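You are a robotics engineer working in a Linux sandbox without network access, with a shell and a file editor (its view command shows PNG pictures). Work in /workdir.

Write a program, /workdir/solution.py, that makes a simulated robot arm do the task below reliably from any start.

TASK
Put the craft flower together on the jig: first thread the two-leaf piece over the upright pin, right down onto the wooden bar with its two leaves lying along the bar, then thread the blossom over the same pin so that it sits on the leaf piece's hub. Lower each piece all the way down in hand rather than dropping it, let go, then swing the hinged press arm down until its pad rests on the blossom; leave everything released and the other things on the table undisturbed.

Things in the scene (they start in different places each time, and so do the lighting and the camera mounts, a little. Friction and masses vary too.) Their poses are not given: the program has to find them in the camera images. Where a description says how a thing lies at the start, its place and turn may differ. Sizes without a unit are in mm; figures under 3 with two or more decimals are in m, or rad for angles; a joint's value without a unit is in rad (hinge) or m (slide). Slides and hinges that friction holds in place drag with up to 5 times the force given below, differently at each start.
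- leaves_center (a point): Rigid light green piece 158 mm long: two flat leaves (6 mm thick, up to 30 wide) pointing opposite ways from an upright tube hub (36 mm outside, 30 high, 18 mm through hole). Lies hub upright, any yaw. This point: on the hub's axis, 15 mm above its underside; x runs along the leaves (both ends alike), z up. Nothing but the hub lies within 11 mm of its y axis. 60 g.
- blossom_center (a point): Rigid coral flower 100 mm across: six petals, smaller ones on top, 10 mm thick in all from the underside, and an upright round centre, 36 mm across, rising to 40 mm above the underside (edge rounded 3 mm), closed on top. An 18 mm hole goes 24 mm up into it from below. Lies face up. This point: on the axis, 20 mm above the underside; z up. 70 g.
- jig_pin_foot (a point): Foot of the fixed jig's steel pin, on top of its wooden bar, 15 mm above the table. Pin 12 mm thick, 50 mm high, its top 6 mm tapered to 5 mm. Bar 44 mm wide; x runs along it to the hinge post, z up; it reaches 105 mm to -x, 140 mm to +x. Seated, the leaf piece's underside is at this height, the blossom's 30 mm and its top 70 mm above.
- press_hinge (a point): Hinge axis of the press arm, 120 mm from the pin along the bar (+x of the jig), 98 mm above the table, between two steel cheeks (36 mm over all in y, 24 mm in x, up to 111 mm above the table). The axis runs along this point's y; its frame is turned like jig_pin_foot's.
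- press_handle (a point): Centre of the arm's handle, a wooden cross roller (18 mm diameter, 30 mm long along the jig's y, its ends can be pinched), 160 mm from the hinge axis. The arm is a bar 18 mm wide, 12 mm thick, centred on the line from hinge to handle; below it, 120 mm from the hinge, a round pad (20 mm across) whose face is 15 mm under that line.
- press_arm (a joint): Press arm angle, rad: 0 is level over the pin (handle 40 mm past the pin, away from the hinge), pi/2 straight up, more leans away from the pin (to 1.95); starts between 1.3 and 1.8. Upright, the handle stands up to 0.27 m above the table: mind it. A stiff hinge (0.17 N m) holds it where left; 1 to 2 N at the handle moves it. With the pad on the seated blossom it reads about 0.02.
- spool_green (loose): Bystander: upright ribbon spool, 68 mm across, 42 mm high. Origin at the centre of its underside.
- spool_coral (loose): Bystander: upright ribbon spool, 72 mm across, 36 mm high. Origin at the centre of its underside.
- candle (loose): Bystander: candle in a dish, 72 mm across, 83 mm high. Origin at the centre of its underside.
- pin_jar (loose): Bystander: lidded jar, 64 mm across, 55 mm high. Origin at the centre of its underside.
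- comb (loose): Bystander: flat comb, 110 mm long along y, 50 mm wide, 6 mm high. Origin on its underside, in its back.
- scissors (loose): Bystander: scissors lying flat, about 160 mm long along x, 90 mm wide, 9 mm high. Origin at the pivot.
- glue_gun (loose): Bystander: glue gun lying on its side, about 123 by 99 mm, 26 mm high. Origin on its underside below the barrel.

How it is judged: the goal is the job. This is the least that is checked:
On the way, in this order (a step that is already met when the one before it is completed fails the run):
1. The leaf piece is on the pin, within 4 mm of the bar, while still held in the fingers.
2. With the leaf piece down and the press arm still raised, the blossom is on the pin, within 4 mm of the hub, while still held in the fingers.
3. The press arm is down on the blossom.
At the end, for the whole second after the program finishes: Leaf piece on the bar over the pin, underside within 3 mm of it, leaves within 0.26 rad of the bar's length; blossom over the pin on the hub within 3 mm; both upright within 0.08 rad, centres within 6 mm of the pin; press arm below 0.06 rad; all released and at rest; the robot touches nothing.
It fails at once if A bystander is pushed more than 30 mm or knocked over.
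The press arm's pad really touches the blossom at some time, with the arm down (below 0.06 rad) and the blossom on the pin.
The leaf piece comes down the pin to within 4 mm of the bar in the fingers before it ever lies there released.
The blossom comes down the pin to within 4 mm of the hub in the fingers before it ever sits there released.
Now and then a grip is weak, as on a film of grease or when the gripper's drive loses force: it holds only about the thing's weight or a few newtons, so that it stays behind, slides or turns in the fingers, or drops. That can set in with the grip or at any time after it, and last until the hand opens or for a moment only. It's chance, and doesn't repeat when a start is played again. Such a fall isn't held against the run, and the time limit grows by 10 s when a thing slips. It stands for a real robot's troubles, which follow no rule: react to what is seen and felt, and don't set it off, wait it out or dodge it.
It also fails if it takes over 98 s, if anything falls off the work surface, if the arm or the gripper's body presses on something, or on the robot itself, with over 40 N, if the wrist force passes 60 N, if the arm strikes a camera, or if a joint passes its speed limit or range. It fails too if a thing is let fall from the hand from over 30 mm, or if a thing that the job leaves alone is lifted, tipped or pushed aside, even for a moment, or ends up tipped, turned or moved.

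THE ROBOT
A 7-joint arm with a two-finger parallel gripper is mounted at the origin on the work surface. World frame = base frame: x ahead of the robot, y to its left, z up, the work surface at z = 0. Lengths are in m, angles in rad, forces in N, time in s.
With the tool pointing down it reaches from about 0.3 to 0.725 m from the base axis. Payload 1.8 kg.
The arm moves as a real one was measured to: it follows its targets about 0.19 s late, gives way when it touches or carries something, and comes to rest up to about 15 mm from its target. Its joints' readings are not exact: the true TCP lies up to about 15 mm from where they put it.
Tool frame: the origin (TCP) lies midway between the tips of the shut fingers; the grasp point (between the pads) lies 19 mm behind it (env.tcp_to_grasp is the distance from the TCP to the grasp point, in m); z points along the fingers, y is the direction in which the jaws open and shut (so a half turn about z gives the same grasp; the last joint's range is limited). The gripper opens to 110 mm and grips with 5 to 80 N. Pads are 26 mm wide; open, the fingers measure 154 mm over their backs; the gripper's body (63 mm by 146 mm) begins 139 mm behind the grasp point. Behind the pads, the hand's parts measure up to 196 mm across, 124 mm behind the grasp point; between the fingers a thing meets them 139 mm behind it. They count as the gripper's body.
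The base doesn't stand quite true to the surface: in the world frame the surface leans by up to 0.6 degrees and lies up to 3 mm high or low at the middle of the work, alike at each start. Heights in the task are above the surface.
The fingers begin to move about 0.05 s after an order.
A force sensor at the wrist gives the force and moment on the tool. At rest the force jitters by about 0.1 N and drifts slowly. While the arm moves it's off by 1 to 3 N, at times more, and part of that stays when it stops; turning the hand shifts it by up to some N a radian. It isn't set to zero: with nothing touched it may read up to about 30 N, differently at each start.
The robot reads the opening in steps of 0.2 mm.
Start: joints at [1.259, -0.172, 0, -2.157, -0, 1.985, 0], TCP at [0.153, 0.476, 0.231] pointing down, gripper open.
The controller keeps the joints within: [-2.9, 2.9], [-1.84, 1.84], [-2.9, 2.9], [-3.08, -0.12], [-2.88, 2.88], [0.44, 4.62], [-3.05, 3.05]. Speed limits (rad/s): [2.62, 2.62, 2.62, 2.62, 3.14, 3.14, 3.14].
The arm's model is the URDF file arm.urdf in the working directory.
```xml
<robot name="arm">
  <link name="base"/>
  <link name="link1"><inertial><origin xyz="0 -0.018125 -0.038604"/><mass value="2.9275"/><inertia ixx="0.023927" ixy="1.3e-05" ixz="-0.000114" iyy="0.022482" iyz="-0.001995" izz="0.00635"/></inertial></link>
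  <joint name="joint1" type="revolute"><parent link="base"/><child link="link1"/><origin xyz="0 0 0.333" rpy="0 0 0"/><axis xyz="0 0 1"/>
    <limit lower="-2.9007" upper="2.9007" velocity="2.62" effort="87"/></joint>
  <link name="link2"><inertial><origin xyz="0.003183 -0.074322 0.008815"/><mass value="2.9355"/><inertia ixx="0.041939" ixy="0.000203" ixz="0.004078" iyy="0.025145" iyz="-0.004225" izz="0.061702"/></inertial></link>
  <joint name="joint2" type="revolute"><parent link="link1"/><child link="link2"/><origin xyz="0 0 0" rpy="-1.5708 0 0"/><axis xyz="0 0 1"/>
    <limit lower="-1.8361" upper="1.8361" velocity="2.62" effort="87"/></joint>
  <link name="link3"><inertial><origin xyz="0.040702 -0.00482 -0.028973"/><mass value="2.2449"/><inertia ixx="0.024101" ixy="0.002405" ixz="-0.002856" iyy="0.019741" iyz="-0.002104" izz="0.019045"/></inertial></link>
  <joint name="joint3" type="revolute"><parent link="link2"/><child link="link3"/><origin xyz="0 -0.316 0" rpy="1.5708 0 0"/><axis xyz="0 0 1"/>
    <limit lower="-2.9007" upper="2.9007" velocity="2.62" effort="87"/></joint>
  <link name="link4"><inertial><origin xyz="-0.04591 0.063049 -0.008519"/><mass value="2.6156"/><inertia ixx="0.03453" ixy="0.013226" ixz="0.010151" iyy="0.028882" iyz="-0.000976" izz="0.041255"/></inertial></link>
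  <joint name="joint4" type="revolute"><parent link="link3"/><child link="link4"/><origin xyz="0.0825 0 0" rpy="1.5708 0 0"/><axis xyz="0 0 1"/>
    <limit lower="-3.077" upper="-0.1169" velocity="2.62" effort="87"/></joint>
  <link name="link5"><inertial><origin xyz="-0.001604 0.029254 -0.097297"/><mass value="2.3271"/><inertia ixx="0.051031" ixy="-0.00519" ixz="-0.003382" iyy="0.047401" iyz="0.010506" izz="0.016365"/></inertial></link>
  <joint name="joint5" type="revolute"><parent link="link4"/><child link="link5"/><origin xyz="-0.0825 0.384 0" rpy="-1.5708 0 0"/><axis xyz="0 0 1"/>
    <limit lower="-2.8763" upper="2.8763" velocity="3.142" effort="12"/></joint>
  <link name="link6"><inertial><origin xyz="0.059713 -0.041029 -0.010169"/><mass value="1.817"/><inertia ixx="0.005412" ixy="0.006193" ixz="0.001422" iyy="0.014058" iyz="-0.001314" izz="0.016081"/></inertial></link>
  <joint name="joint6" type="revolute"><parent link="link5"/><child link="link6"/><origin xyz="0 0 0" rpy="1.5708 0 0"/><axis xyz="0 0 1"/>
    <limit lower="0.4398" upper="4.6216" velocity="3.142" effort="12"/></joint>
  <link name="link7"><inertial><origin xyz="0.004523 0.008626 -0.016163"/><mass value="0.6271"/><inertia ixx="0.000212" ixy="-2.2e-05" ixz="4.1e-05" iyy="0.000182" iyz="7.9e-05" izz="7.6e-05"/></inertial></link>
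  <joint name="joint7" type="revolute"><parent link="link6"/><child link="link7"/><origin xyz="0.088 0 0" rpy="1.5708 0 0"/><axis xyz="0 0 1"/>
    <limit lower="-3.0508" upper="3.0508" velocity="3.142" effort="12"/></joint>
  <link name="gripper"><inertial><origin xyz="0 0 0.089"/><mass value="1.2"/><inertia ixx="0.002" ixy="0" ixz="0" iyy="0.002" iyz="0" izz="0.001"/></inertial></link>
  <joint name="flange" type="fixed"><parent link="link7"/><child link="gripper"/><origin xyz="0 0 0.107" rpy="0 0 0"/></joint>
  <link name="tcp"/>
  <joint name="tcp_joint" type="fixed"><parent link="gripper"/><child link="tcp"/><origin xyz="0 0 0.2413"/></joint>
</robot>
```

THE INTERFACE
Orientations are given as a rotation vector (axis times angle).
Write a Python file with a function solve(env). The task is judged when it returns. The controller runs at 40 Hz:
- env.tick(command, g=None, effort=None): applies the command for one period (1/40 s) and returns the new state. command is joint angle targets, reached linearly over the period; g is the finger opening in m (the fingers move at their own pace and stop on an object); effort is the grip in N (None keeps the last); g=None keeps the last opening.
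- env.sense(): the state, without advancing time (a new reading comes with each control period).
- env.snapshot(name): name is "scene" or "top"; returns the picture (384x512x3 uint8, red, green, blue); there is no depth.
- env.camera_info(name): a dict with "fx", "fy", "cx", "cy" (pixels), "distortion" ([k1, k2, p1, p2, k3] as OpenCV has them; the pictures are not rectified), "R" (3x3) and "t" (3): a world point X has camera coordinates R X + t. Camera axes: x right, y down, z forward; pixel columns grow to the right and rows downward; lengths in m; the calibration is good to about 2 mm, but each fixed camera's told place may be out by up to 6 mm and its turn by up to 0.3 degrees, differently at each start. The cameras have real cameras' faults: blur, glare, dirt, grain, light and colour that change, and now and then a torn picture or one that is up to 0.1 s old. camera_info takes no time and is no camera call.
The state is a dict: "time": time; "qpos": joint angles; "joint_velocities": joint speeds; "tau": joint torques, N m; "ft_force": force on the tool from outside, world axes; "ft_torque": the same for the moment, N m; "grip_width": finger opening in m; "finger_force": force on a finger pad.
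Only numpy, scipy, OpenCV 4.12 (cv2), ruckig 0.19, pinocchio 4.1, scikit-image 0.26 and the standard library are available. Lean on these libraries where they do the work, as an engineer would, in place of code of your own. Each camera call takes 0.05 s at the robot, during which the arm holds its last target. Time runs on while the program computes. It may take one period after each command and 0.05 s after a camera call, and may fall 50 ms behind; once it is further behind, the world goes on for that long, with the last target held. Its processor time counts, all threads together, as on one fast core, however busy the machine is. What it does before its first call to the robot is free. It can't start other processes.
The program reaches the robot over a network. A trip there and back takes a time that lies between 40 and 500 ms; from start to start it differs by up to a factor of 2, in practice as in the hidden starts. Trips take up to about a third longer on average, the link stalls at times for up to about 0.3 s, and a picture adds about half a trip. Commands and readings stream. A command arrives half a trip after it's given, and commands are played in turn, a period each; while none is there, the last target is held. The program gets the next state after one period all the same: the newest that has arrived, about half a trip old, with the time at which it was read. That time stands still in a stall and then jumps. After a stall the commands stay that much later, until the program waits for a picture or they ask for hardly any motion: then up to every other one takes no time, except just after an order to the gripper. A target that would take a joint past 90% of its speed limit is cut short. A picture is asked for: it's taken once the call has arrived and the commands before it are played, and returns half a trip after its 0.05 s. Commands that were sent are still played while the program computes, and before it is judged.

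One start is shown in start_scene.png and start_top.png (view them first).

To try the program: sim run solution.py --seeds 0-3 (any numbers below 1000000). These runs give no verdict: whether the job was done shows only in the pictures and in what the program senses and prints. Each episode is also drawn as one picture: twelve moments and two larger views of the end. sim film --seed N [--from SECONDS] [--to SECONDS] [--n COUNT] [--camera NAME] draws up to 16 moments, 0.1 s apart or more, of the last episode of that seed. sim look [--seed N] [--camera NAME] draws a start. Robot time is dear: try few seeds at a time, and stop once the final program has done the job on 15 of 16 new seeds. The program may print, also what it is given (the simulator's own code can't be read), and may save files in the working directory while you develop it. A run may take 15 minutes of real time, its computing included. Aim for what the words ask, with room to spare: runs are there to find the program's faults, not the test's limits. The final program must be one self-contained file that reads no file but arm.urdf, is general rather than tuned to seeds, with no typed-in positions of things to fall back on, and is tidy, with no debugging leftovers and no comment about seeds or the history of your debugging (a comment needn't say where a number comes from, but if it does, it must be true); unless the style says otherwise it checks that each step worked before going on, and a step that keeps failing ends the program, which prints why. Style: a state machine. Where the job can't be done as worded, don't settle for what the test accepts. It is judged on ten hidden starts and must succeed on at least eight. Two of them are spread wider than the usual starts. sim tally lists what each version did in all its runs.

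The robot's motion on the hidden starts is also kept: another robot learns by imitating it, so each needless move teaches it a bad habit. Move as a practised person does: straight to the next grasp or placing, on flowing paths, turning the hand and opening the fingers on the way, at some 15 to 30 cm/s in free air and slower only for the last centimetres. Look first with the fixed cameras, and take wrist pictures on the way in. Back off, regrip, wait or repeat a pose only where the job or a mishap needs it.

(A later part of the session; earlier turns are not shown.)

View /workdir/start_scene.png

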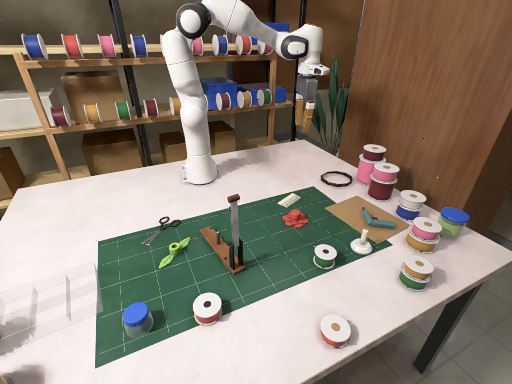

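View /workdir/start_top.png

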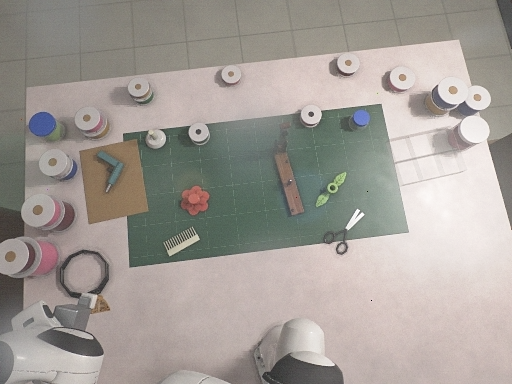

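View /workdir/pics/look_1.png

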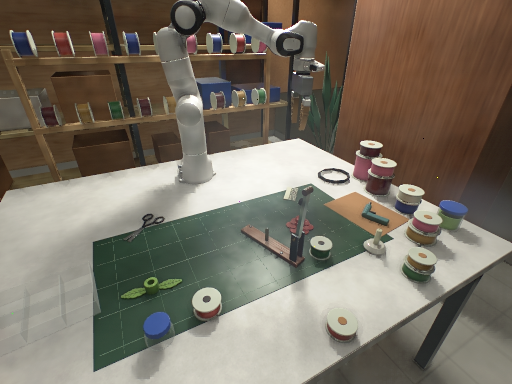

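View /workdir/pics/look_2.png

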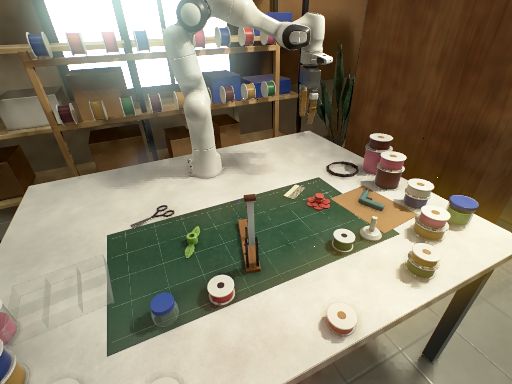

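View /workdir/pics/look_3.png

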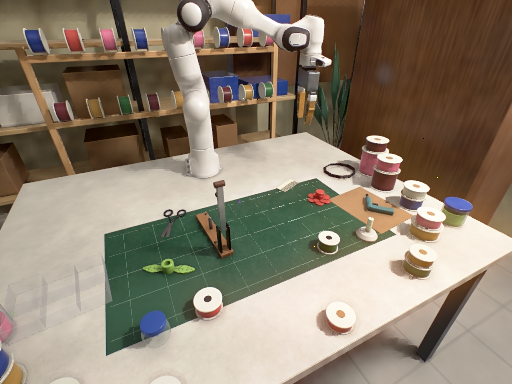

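```bash
cd /workdir; cat > dev/grab.py <<'E'
import numpy as np, pickle, time, os
def solve(env):
    d={'s0':env.sense(),'im':[]}
    for n in ('scene','top'): d[n]=env.camera_info(n)
    for k in range(2):
        for n in ('scene','top'):
            im=env.snapshot(n); d['im'].append((n,im,env.sense()['time']))
    print([round(x[2],3) for x in d['im']], [a for a in dir(env) if a[0]!='_'])
    for n in ('scene','top'):
        c=d[n]; print(n,np.round(-np.array(c['R']).T@c['t'],3),np.round(np.array(c['R'])[2],2),c['fx'],c['cx'],c['cy'],np.round(c['distortion'],3))
    tag='%d'%time.time_ns()
    print('TAG',tag)
    pickle.dump(d,open('/workdir/data/g_%s.pkl'%tag,'wb'))
E
time sim run dev/grab.py --seeds 0-3 | tee dev/grab0.log; ls data pics
```

```text
seed 0: ran (2.09 s)
  peaks (forces smoothed over 0.04 s; joint_speed as a share of its limit): {'wrist_N': 0.04, 'joint_speed': 0.0}
  printed:
    [0.142, 0.375, 0.558, 0.717] ['IKError', 'camera_info', 'sense', 'snapshot', 'tcp_to_grasp', 'tick']
    scene [ 1.178 -0.281  0.644] [-0.76  0.37 -0.54] 269.36888888888893 255.5 191.5 [ 0.003 -0.     0.     0.     0.   ]
    top [0.25  0.048 1.279] [ 0.23 -0.01 -0.97] 392.40000000000003 253.036 173.66 [-0.  0.  0.  0.  0.]
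    TAG 1799188650677677104
seed 1: ran (2.11 s)
  peaks (forces smoothed over 0.04 s; joint_speed as a share of its limit): {'wrist_N': 0.04, 'joint_speed': 0.0}
  printed:
    [0.15, 0.333, 0.55, 0.758] ['IKError', 'camera_info', 'sense', 'snapshot', 'tcp_to_grasp', 'tick']
    scene [ 1.181 -0.303  0.606] [-0.76  0.41 -0.5 ] 269.36888888888893 255.5 191.5 [ 0.003 -0.     0.     0.     0.   ]
    top [0.232 0.059 1.3  ] [ 0.24 -0.01 -0.97] 392.40000000000003 253.036 173.66 [-0.  0.  0.  0.  0.]
    TAG 1799188649893627113
seed 2: ran (2.18 s)
  peaks (forces smoothed over 0.04 s; joint_speed as a share of its limit): {'wrist_N': 0.04, 'joint_speed': 0.0}
  printed:
    [0.233, 0.433, 0.625, 0.833] ['IKError', 'camera_info', 'sense', 'snapshot', 'tcp_to_grasp', 'tick']
    scene [ 1.198 -0.275  0.63 ] [-0.77  0.35 -0.53] 269.36888888888893 255.5 191.5 [ 0.003 -0.     0.     0.     0.   ]
    top [0.243 0.076 1.305] [ 0.23 -0.03 -0.97] 392.40000000000003 253.036 173.66 [-0.  0.  0.  0.  0.]
    TAG 1799188649828869475
seed 3: ran (1.87 s)
  peaks (forces smoothed over 0.04 s; joint_speed as a share of its limit): {'wrist_N': 0.04, 'joint_speed': 0.0}
  printed:
    [0.117, 0.258, 0.392, 0.533] ['IKError', 'camera_info', 'sense', 'snapshot', 'tcp_to_grasp', 'tick']
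    scene [ 1.197 -0.291  0.631] [-0.76  0.37 -0.53] 269.36888888888893 255.5 191.5 [ 0.003 -0.     0.     0.     0.   ]
    top [0.256 0.059 1.306] [ 0.2   0.   -0.98] 392.40000000000003 253.036 173.66 [-0.  0.  0.  0.  0.]
    TAG 1799188649477382765
4 run
data:
g_1799188649477382765.pkl
g_1799188649828869475.pkl
g_1799188649893627113.pkl
g_1799188650677677104.pkl

pics:
look_1.png
look_2.png
look_3.png

real	0m6.065s
user	0m0.025s
sys	0m0.012s
```

```bash
cd /workdir; sim run dev/grab.py --seeds 4-23 > dev/grab1.log; cat > dev/ren.py <<'E'
import sys,re,os,glob
seed=None
for l in open(sys.argv[1]):
    m=re.match(r'seed (\d+)',l)
    if m: seed=int(m[1])
    m=re.search(r'TAG (\d+)',l)
    if m:
        for f in glob.glob('/workdir/data/*_%s.*'%m[1]): os.rename(f,f.replace(m[1],'s%d'%seed))
E
python3 dev/ren.py dev/grab0.log; python3 dev/ren.py dev/grab1.log; ls data
cat > dev/sheet.py <<'E'
import pickle,cv2,numpy as np
for n,(y0,y1,x0,x1) in (('top',(80,280,110,420)),('scene',(160,340,90,400))):
  for part in (0,1):
    ims=[]
    for s in range(12*part,12*part+12):
        d=pickle.load(open(f'data/g_s{s}.pkl','rb'))
        im=[i for m,i,t in d['im'] if m==n][0][y0:y1,x0:x1,::-1]
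        im=cv2.resize(im,None,fx=2,fy=2,interpolation=cv2.INTER_CUBIC); cv2.putText(im,str(s),(5,25),0,1,(0,0,255),2); ims.append(im)
    cv2.imwrite(f'dev/{n}{part}.png',np.vstack([np.hstack(ims[i:i+3]) for i in range(0,12,3)]))
E
python3 dev/sheet.py
```

View /workdir/dev/top0.png

View /workdir/dev/scene0.png

View /workdir/dev/top1.png

View /workdir/dev/scene1.png

```text
g_s0.pkl
g_s1.pkl
g_s10.pkl
g_s11.pkl
g_s12.pkl
g_s13.pkl
g_s14.pkl
g_s15.pkl
g_s16.pkl
g_s17.pkl
g_s18.pkl
g_s19.pkl
g_s2.pkl
g_s20.pkl
g_s21.pkl
g_s22.pkl
g_s23.pkl
g_s3.pkl
g_s4.pkl
g_s5.pkl
g_s6.pkl
g_s7.pkl
g_s8.pkl
g_s9.pkl
```

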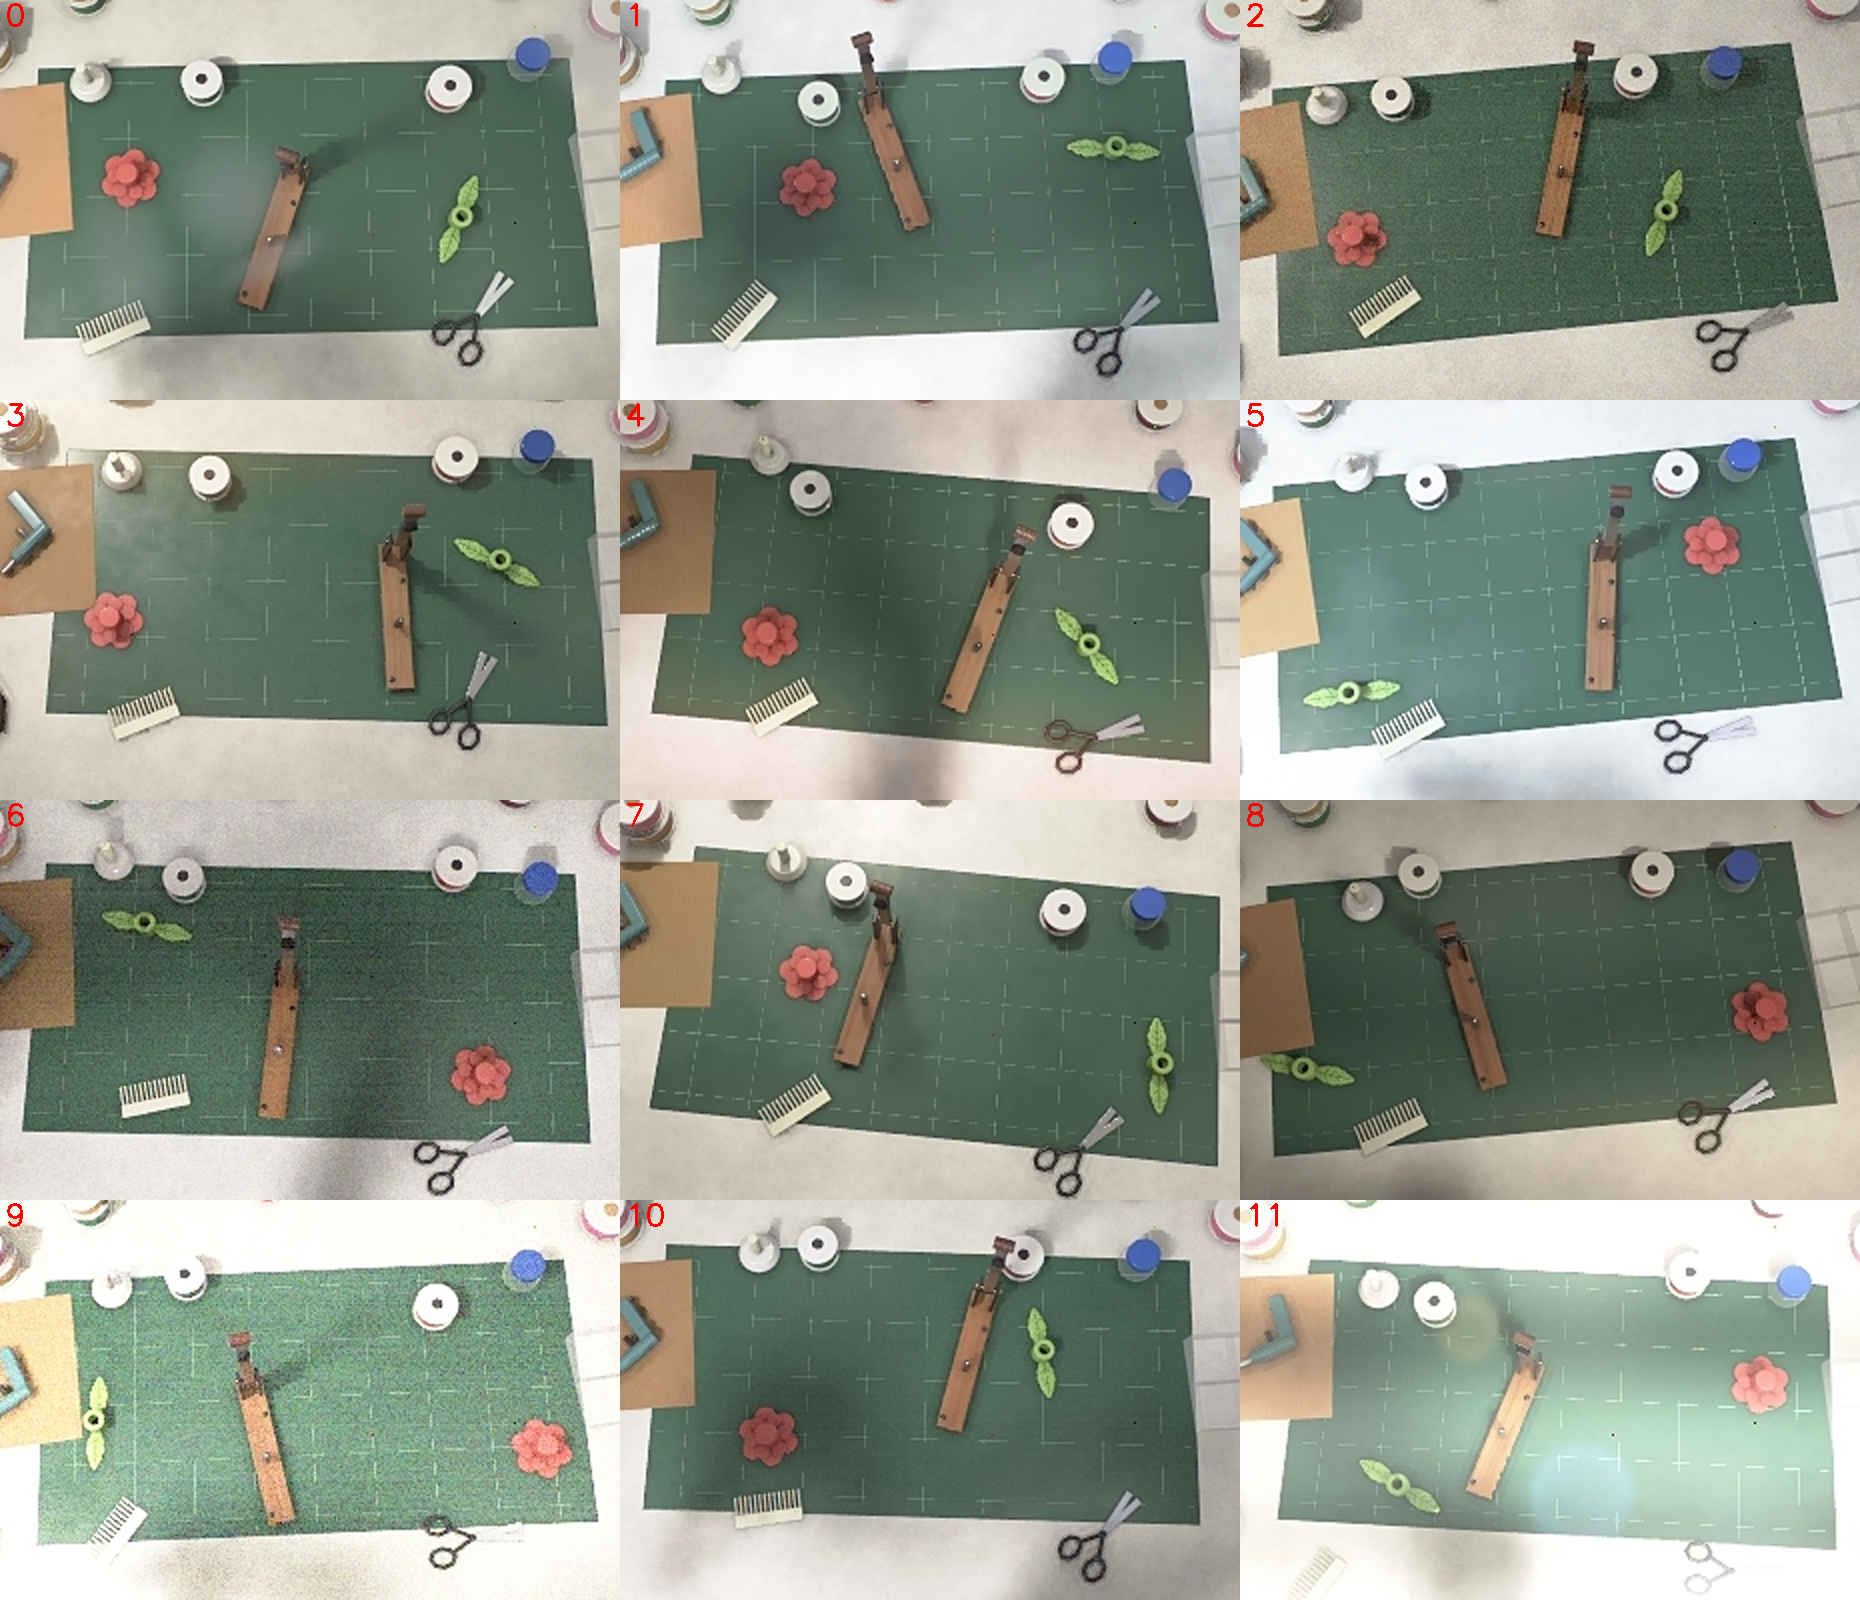

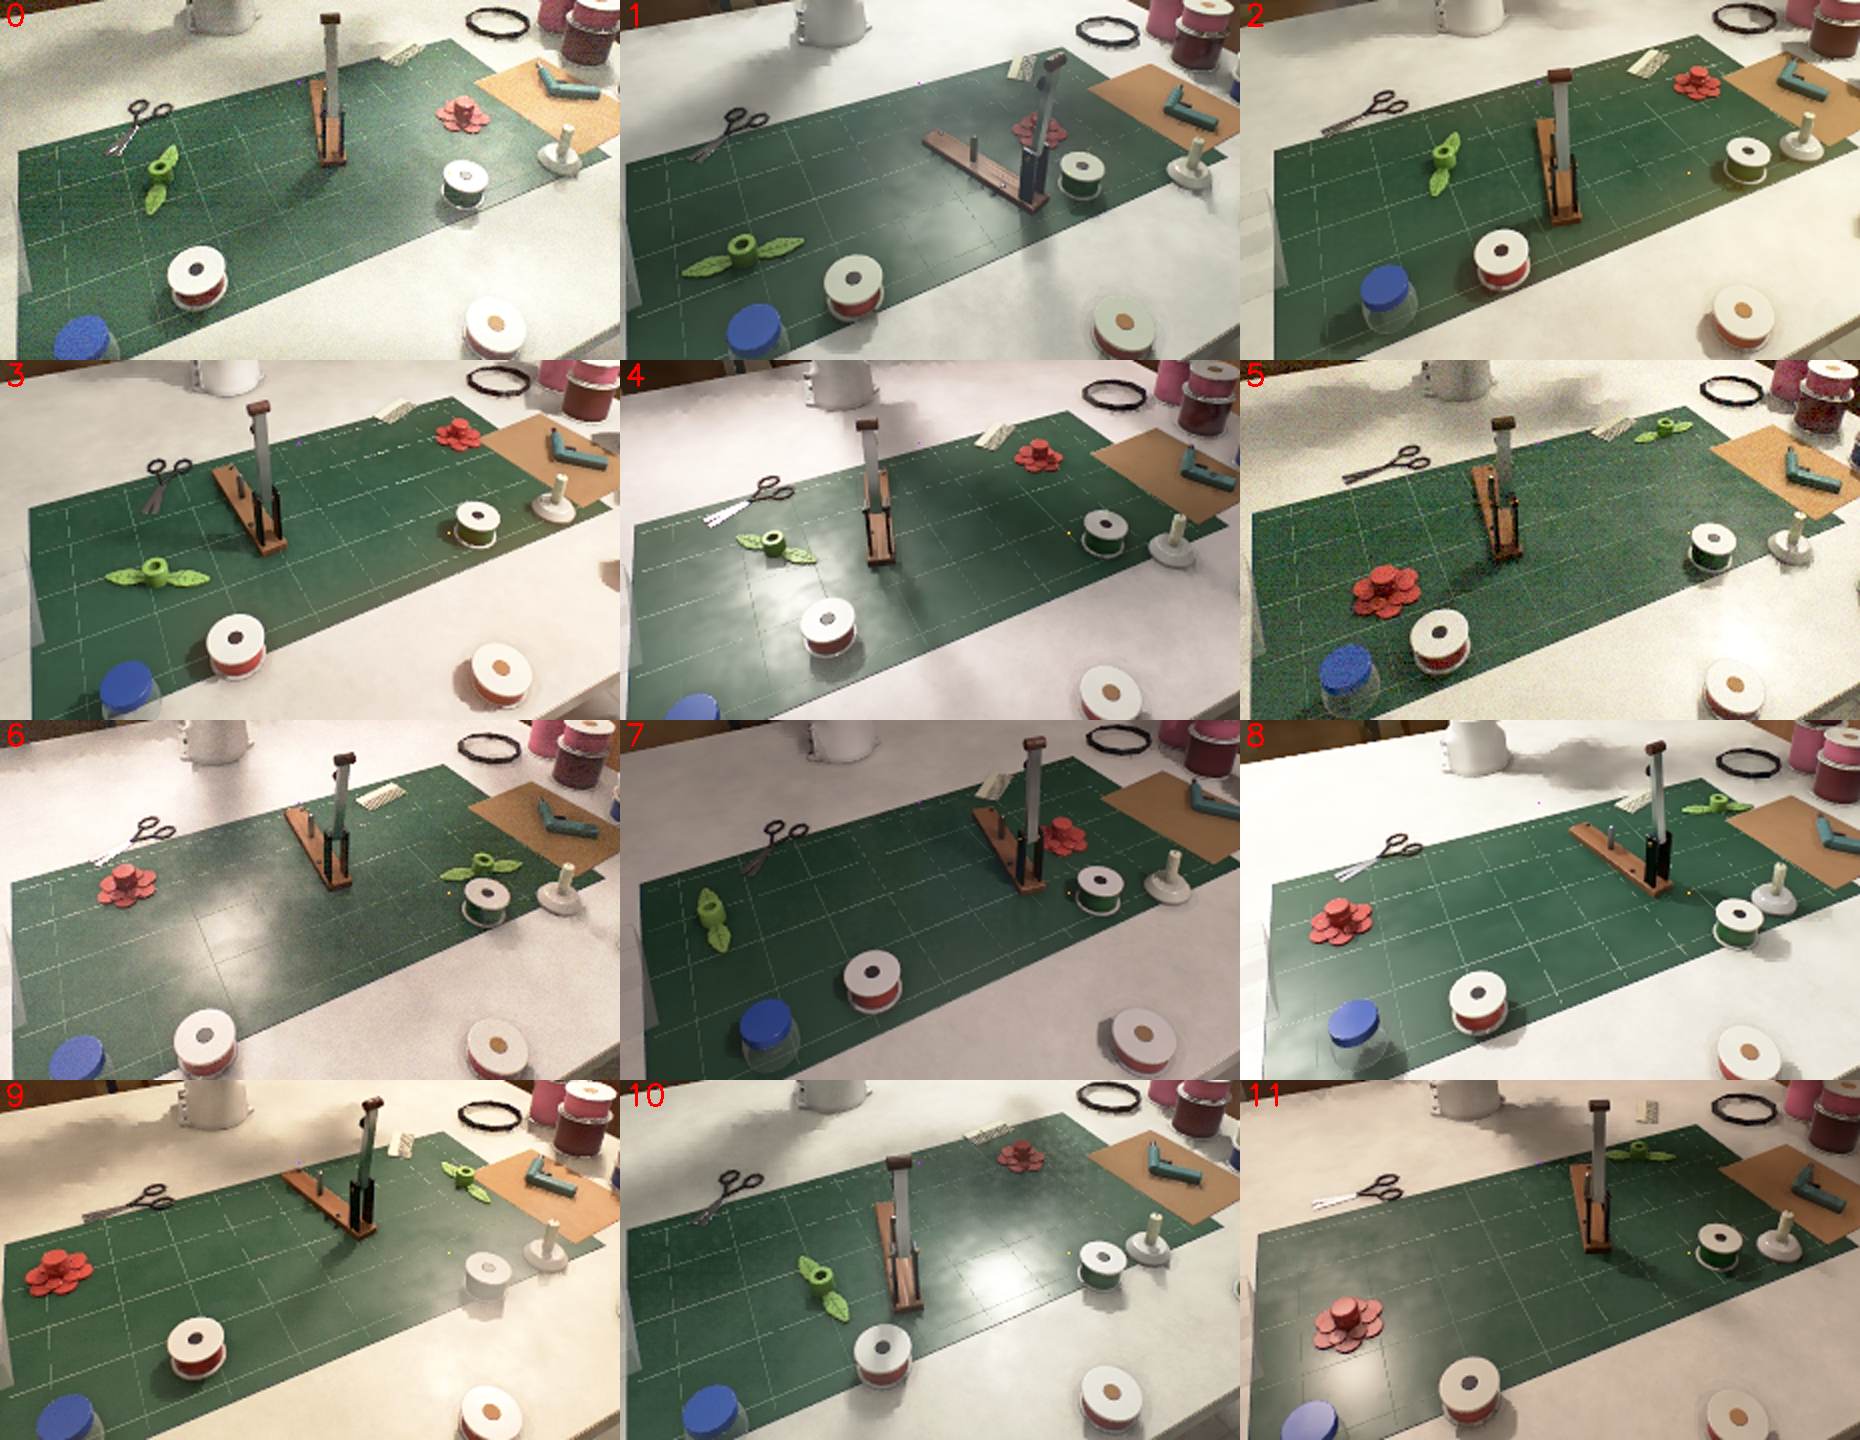

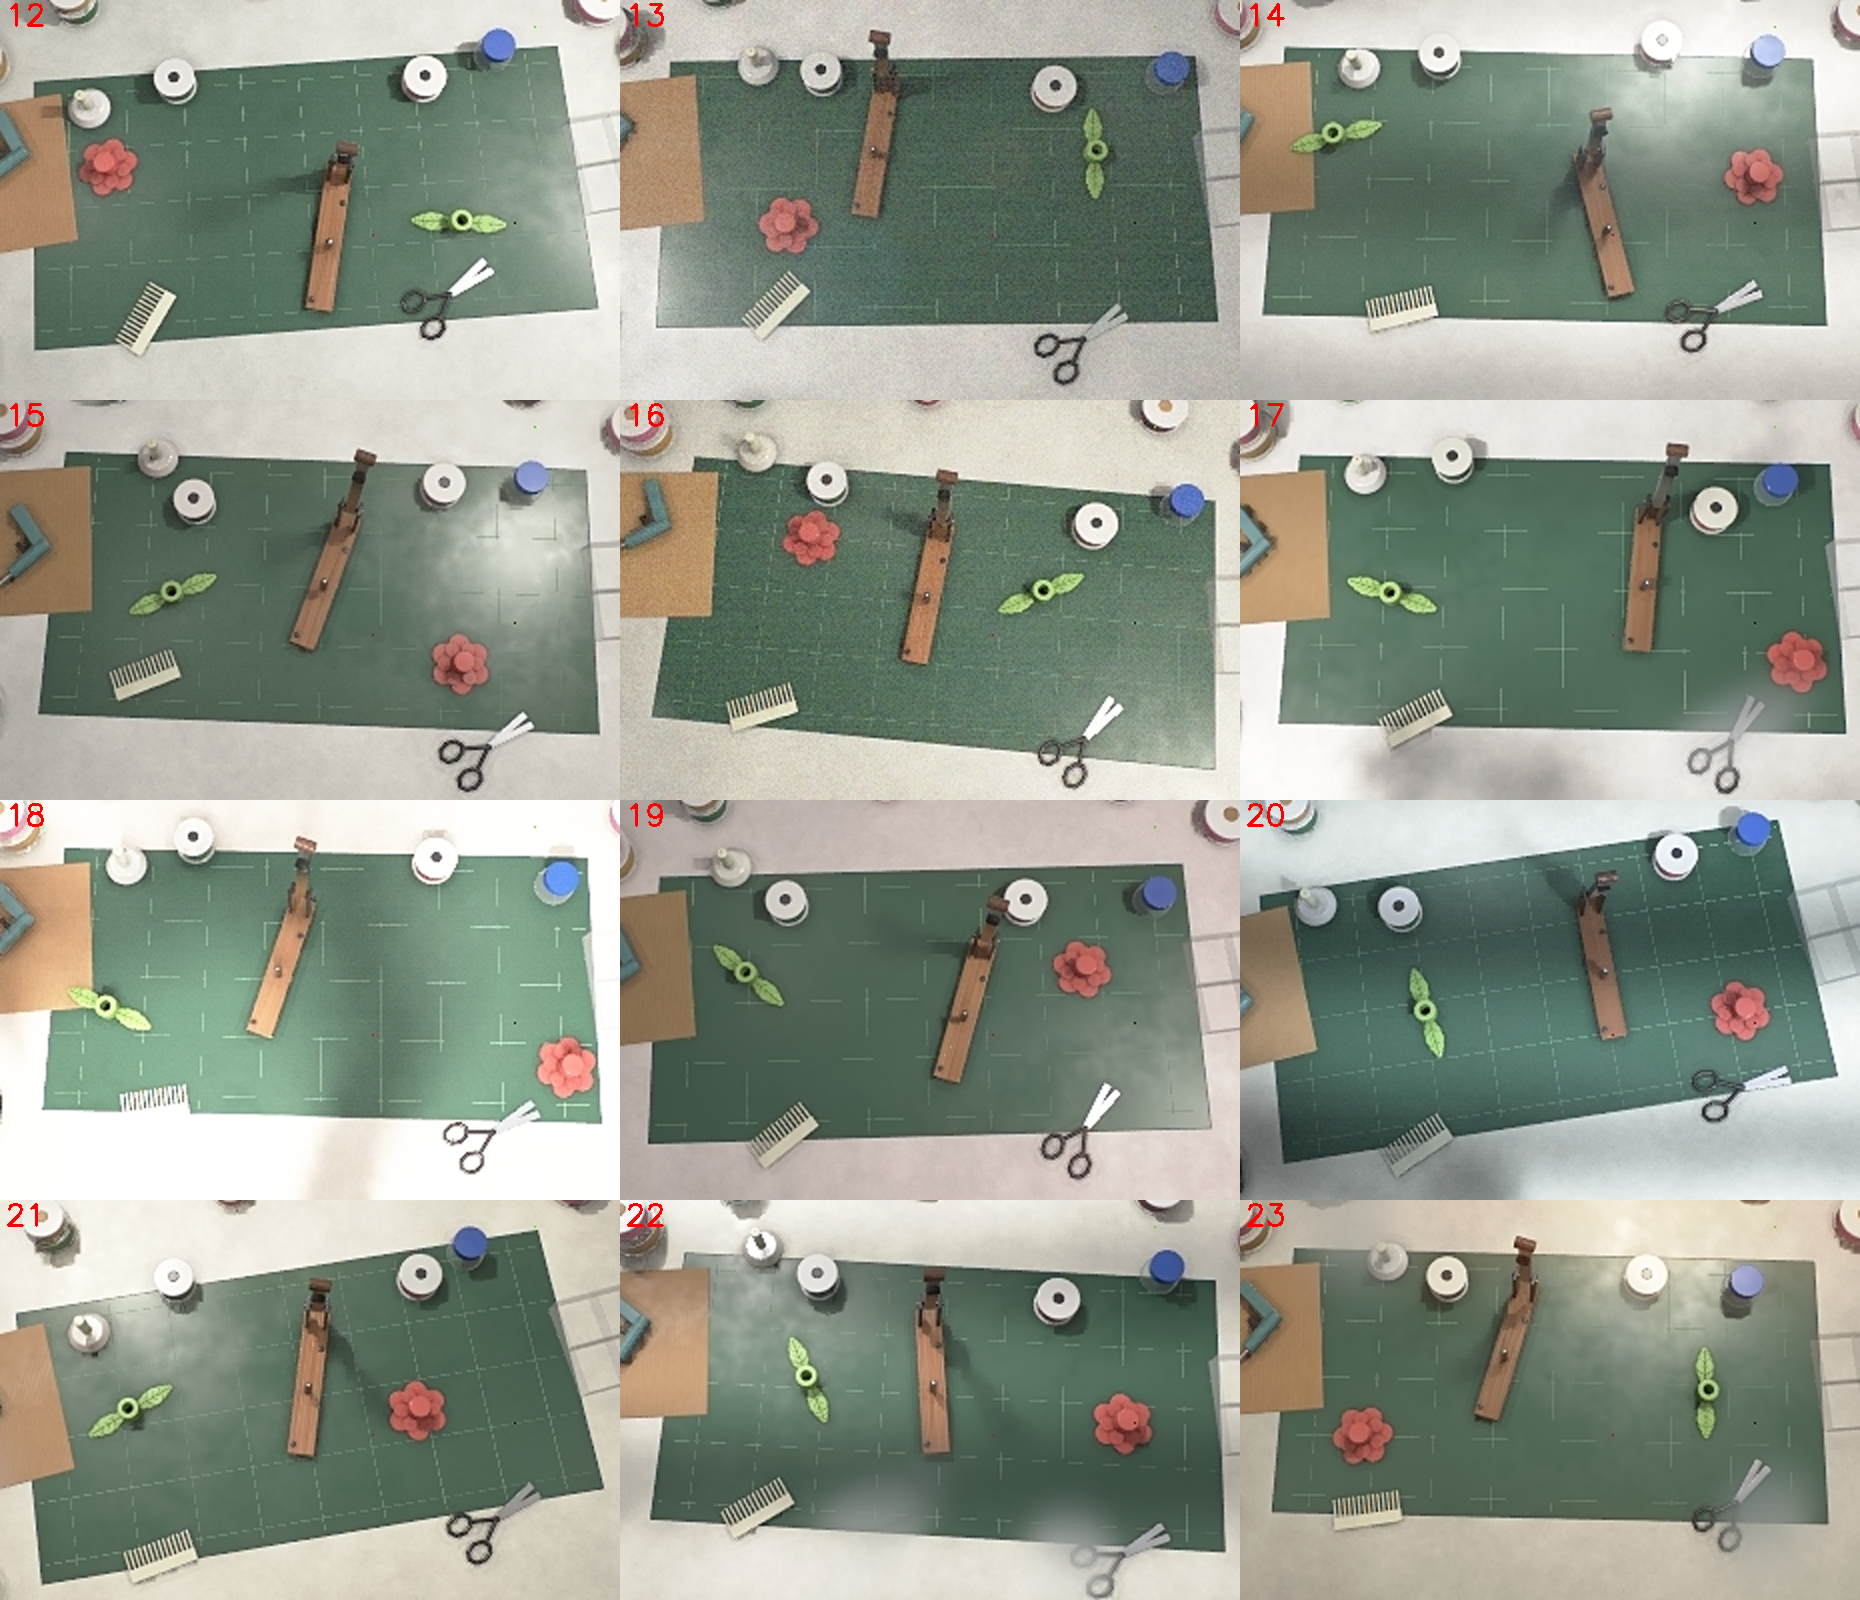

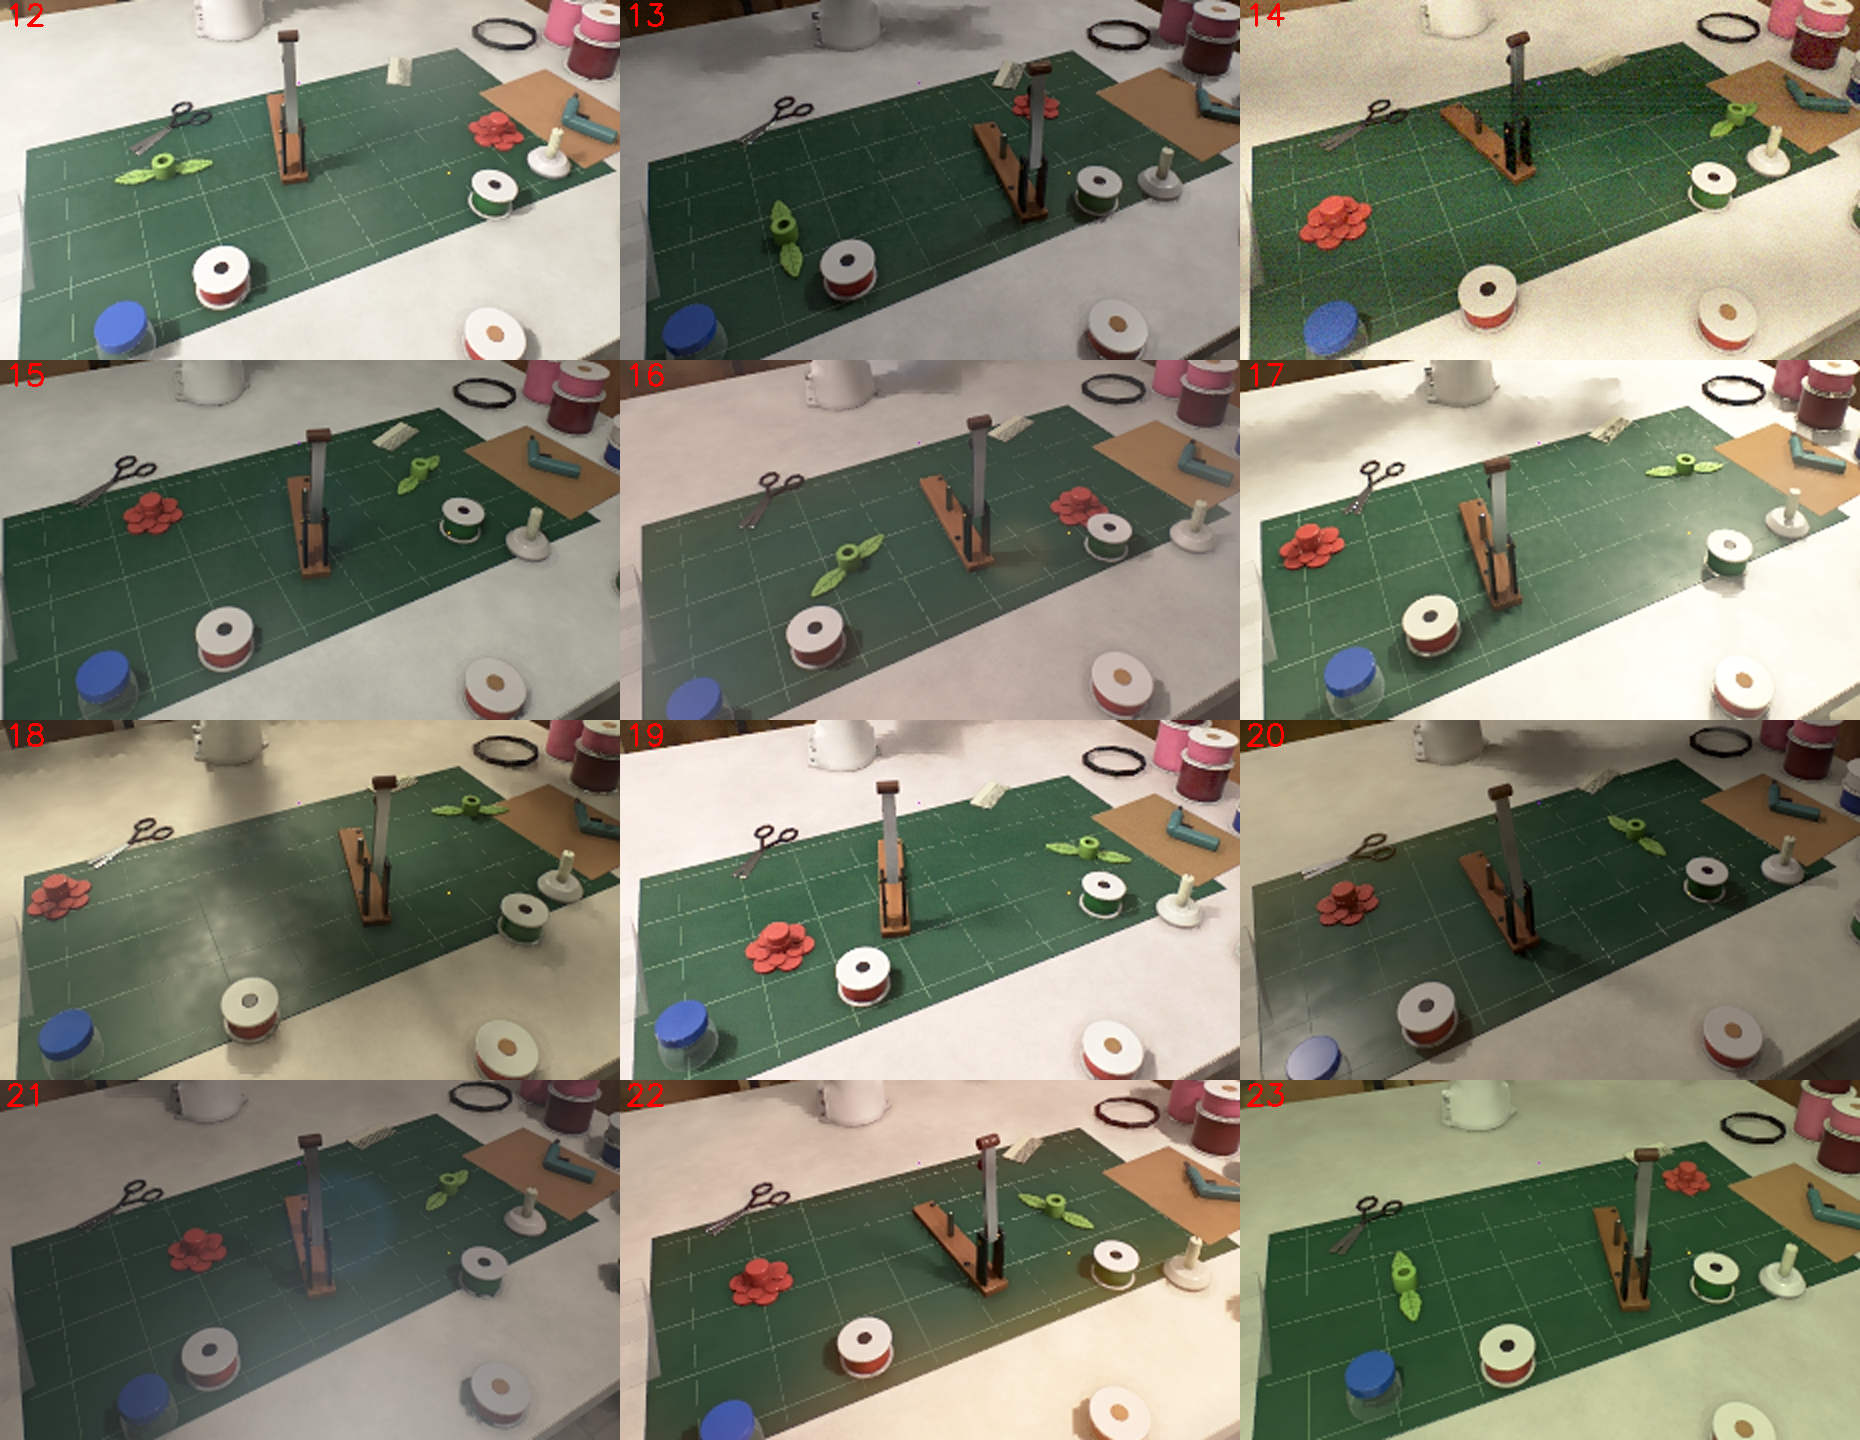

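```bash
cd /workdir; cat > dev/probe.py <<'E'
import numpy as np, pickle, time, pinocchio as pin
M=pin.buildModelFromUrdf('arm.urdf'); D=M.createData(); F=M.getFrameId('tcp')
def fk(q):
    pin.framesForwardKinematics(M,D,np.asarray(q,float)); return D.oMf[F].translation.copy(),D.oMf[F].rotation.copy()
def down(yaw): c,s=np.cos(yaw),np.sin(yaw); return np.array([[c,s,0],[s,-c,0],[0,0,-1.]])
def ik(p,R,q):
    q=q.copy()
    for i in range(6):
        p0,R0=fk(q); e=np.r_[p-p0,pin.log3(R@R0.T)]
        J=pin.computeFrameJacobian(M,D,q,F,pin.LOCAL_WORLD_ALIGNED); J[:,2]=0
        q+=np.linalg.lstsq(J,e,rcond=None)[0]
    return q
def solve(env):
    d={'im':[],'log':[]}
    for n in ('scene','top'): d[n]=env.camera_info(n)
    q=np.array(env.sense()['qpos']); p,R=fk(q); yaw=np.arctan2(R[1,0],R[0,0]); print(p,R,yaw,env.sense())
    S={'q':q,'x':np.r_[p,yaw]}
    def tick(g=None):
        s=env.tick(S['q'],g); d['log'].append((S['q'].copy(),S['x'].copy(),s)); return s
    def go(x,T,g=None,hold=0.8):
        x0=S['x'].copy(); n=int(T*40)
        for i in range(1,n+1):
            u=i/n; u=u**3*(10-15*u+6*u*u); S['x']=x0+(np.array(x)-x0)*u
            S['q']=ik(S['x'][:3],down(S['x'][3]),S['q']); tick(g)
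        for i in range(int(hold*40)): tick()
    def snap():
        for n in ('scene','top'):
            im=env.snapshot(n); d['im'].append((n,im,env.sense()))
        print(np.round(S['x'],3),np.round((fk(env.sense()['qpos'])[0]-S['x'][:3])*1000,1),np.round(env.sense()['ft_force'],2))
    snap()
    go([.55,.3,.07,1.2],2,.08);snap()
    go([.52,.15,.06,0],1.5,.08);snap()
    go([.5,.08,.06,-.8],1.2,.036);snap()
    go([.5,.1,.04,.6],1.2,.036);snap()
    for dx in ([.01,0,0],[-.01,0,0],[0,.01,0],[0,-.01,0]):
        go(S['x']+np.r_[dx,0]*2,1.5,hold=.5)
    f0=np.array(env.sense()['ft_force'])
    for i in range(200):
        S['x'][2]-=.015/40; S['q']=ik(S['x'][:3],down(S['x'][3]),S['q']); s=tick()
        if s['ft_force'][2]-f0[2]>8: break
    for i in range(20): tick()
    snap()
    go([.45,.1,.32,.3],1.5,.08,0)
    go([.4,-.3,.32,-.3],2,.08,0)
    go([.43,-.33,.07,-.5],1.5,.08);snap()
    go([.43,-.33,.06,1.3],1.5,.08);snap()
    tag='%d'%time.time_ns(); print('TAG',tag)
    pickle.dump(d,open('/workdir/data/p_%s.pkl'%tag,'wb'))
E
time sim run dev/probe.py --seeds 3-4 | tee dev/l.log; python3 dev/ren.py dev/l.log
```

```text
seed 3: ran (32.79 s)
  peaks (forces smoothed over 0.04 s; joint_speed as a share of its limit): {'wrist_N': 15.6, 'joint_speed': 0.63}
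  printed:
    [0.15332186 0.47555651 0.23113096] [[ 3.06872813e-01  9.51750532e-01 -2.65607238e-05]
     [ 9.51750533e-01 -3.06872812e-01  2.61729877e-05]
     [ 1.67593910e-05 -3.33109614e-05 -9.99999999e-01]] 1.2588907640285272 {'time': 0.0, 'qpos': array([ 1.25900282e+00, -1.72822280e-01, -1.08836651e-04, -2.15789676e+00,
            8.03799059e-06,  1.98509124e+00,  2.86851571e-06]), 'joint_velocities': array([-2.17439732e-05,  1.37103528e-03, -3.51036366e-04, -7.38910375e-04,
            1.54424269e-04, -1.47327452e-03, -9.74365100e-05]), 'tau': array([  0.18401514, -26.75253878,   0.03096856,  25.17904844,
             0.78045294,   2.66002696,   0.046156  ]), 'ft_force': array([ 4.02160838, -0.0630581 ,  0.28398552]), 'ft_torque': array([-0.00034509, -0.05519337, -0.0319817 ]), 'finger_force': 0.0, 'grip_width': 0.11050000000000001}
    [0.153 0.476 0.231 1.259] [ 0. -0.  0.] [ 4.02 -0.05  0.24]
    [0.55 0.3  0.07 1.2 ] [-4.7 -4.7 -0.8] [ 4.   -0.36  0.05]
    [0.52 0.15 0.06 0.  ] [ 1.1 -2.6 -4.1] [ 4.23 -0.33 -0.03]
    [ 0.5   0.08  0.06 -0.8 ] [ 0.1 -2.  -4. ] [ 3.99 -0.66  0.01]
    [0.5  0.1  0.04 0.6 ] [-3.2 -3.3  1.4] [ 4.11 -0.32  0.29]
    [ 0.5    0.1   -0.011  0.6  ] [-3.   1.2 15.3] [ 1.01 -0.5  10.24]
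    [ 0.43 -0.33  0.07 -0.5 ] [-4.3  2.4 -2.8] [ 3.95 -0.51  0.13]
    [ 0.43 -0.33  0.06  1.3 ] [-2.6  2.4  1.8] [ 4.09 -0.06  0.25]
    TAG 1799188798547671382
seed 4: ran (33.32 s)
  peaks (forces smoothed over 0.04 s; joint_speed as a share of its limit): {'wrist_N': 16.88, 'joint_speed': 0.63}
  printed:
    [0.15332257 0.47555785 0.23113235] [[ 3.06857660e-01  9.51755418e-01 -2.02003087e-05]
     [ 9.51755418e-01 -3.06857659e-01  2.69819724e-05]
     [ 1.94816190e-05 -2.75053781e-05 -9.99999999e-01]] 1.2589066854901387 {'time': 0.0, 'qpos': array([ 1.25900212e+00, -1.72821343e-01, -1.05264521e-04, -2.15789276e+00,
            2.36727631e-06,  1.98509090e+00, -7.95170054e-06]), 'joint_velocities': array([-0.00080651, -0.00063381, -0.00087704,  0.00073219,  0.00092516,
           -0.00065309, -0.00010265]), 'tau': array([  0.177778  , -26.76428664,   0.02749617,  25.18946887,
             0.7761303 ,   2.66702105,   0.0317417 ]), 'ft_force': array([-9.95570333, -0.79002201, -3.03596802]), 'ft_torque': array([ 0.01590762,  0.30707899, -0.10673302]), 'finger_force': 0.0, 'grip_width': 0.11050000000000001}
    [0.153 0.476 0.231 1.259] [ 0. -0.  0.] [-9.91 -0.78 -2.91]
    [0.55 0.3  0.07 1.2 ] [-4.7 -4.6 -0.8] [-9.86 -0.74 -3.1 ]
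    [0.52 0.15 0.06 0.  ] [ 1.1 -2.5 -4.1] [-9.78  0.48 -3.02]
    [ 0.5   0.08  0.06 -0.8 ] [ 0.1 -2.  -4. ] [-9.33  0.58 -3.16]
    [0.5  0.1  0.04 0.6 ] [-3.2 -3.3  1.4] [-10.09  -0.39  -2.87]
    [ 0.5    0.1   -0.012  0.6  ] [-3.   1.3 15.6] [-13.24  -0.45   7.66]
    [ 0.43 -0.33  0.07 -0.5 ] [-4.3  2.4 -2.8] [-9.64  0.11 -2.9 ]
    [ 0.43 -0.33  0.06  1.3 ] [-2.5  2.4  1.8] [-10.    -0.81  -3.09]
    TAG 1799188801670868285
seed 3 drawn, picture: /workdir/pics/film_26_3.png
seed 4 drawn, picture: /workdir/pics/film_26_4.png
2 run

real	0m50.571s
user	0m0.029s
sys	0m0.004s
```

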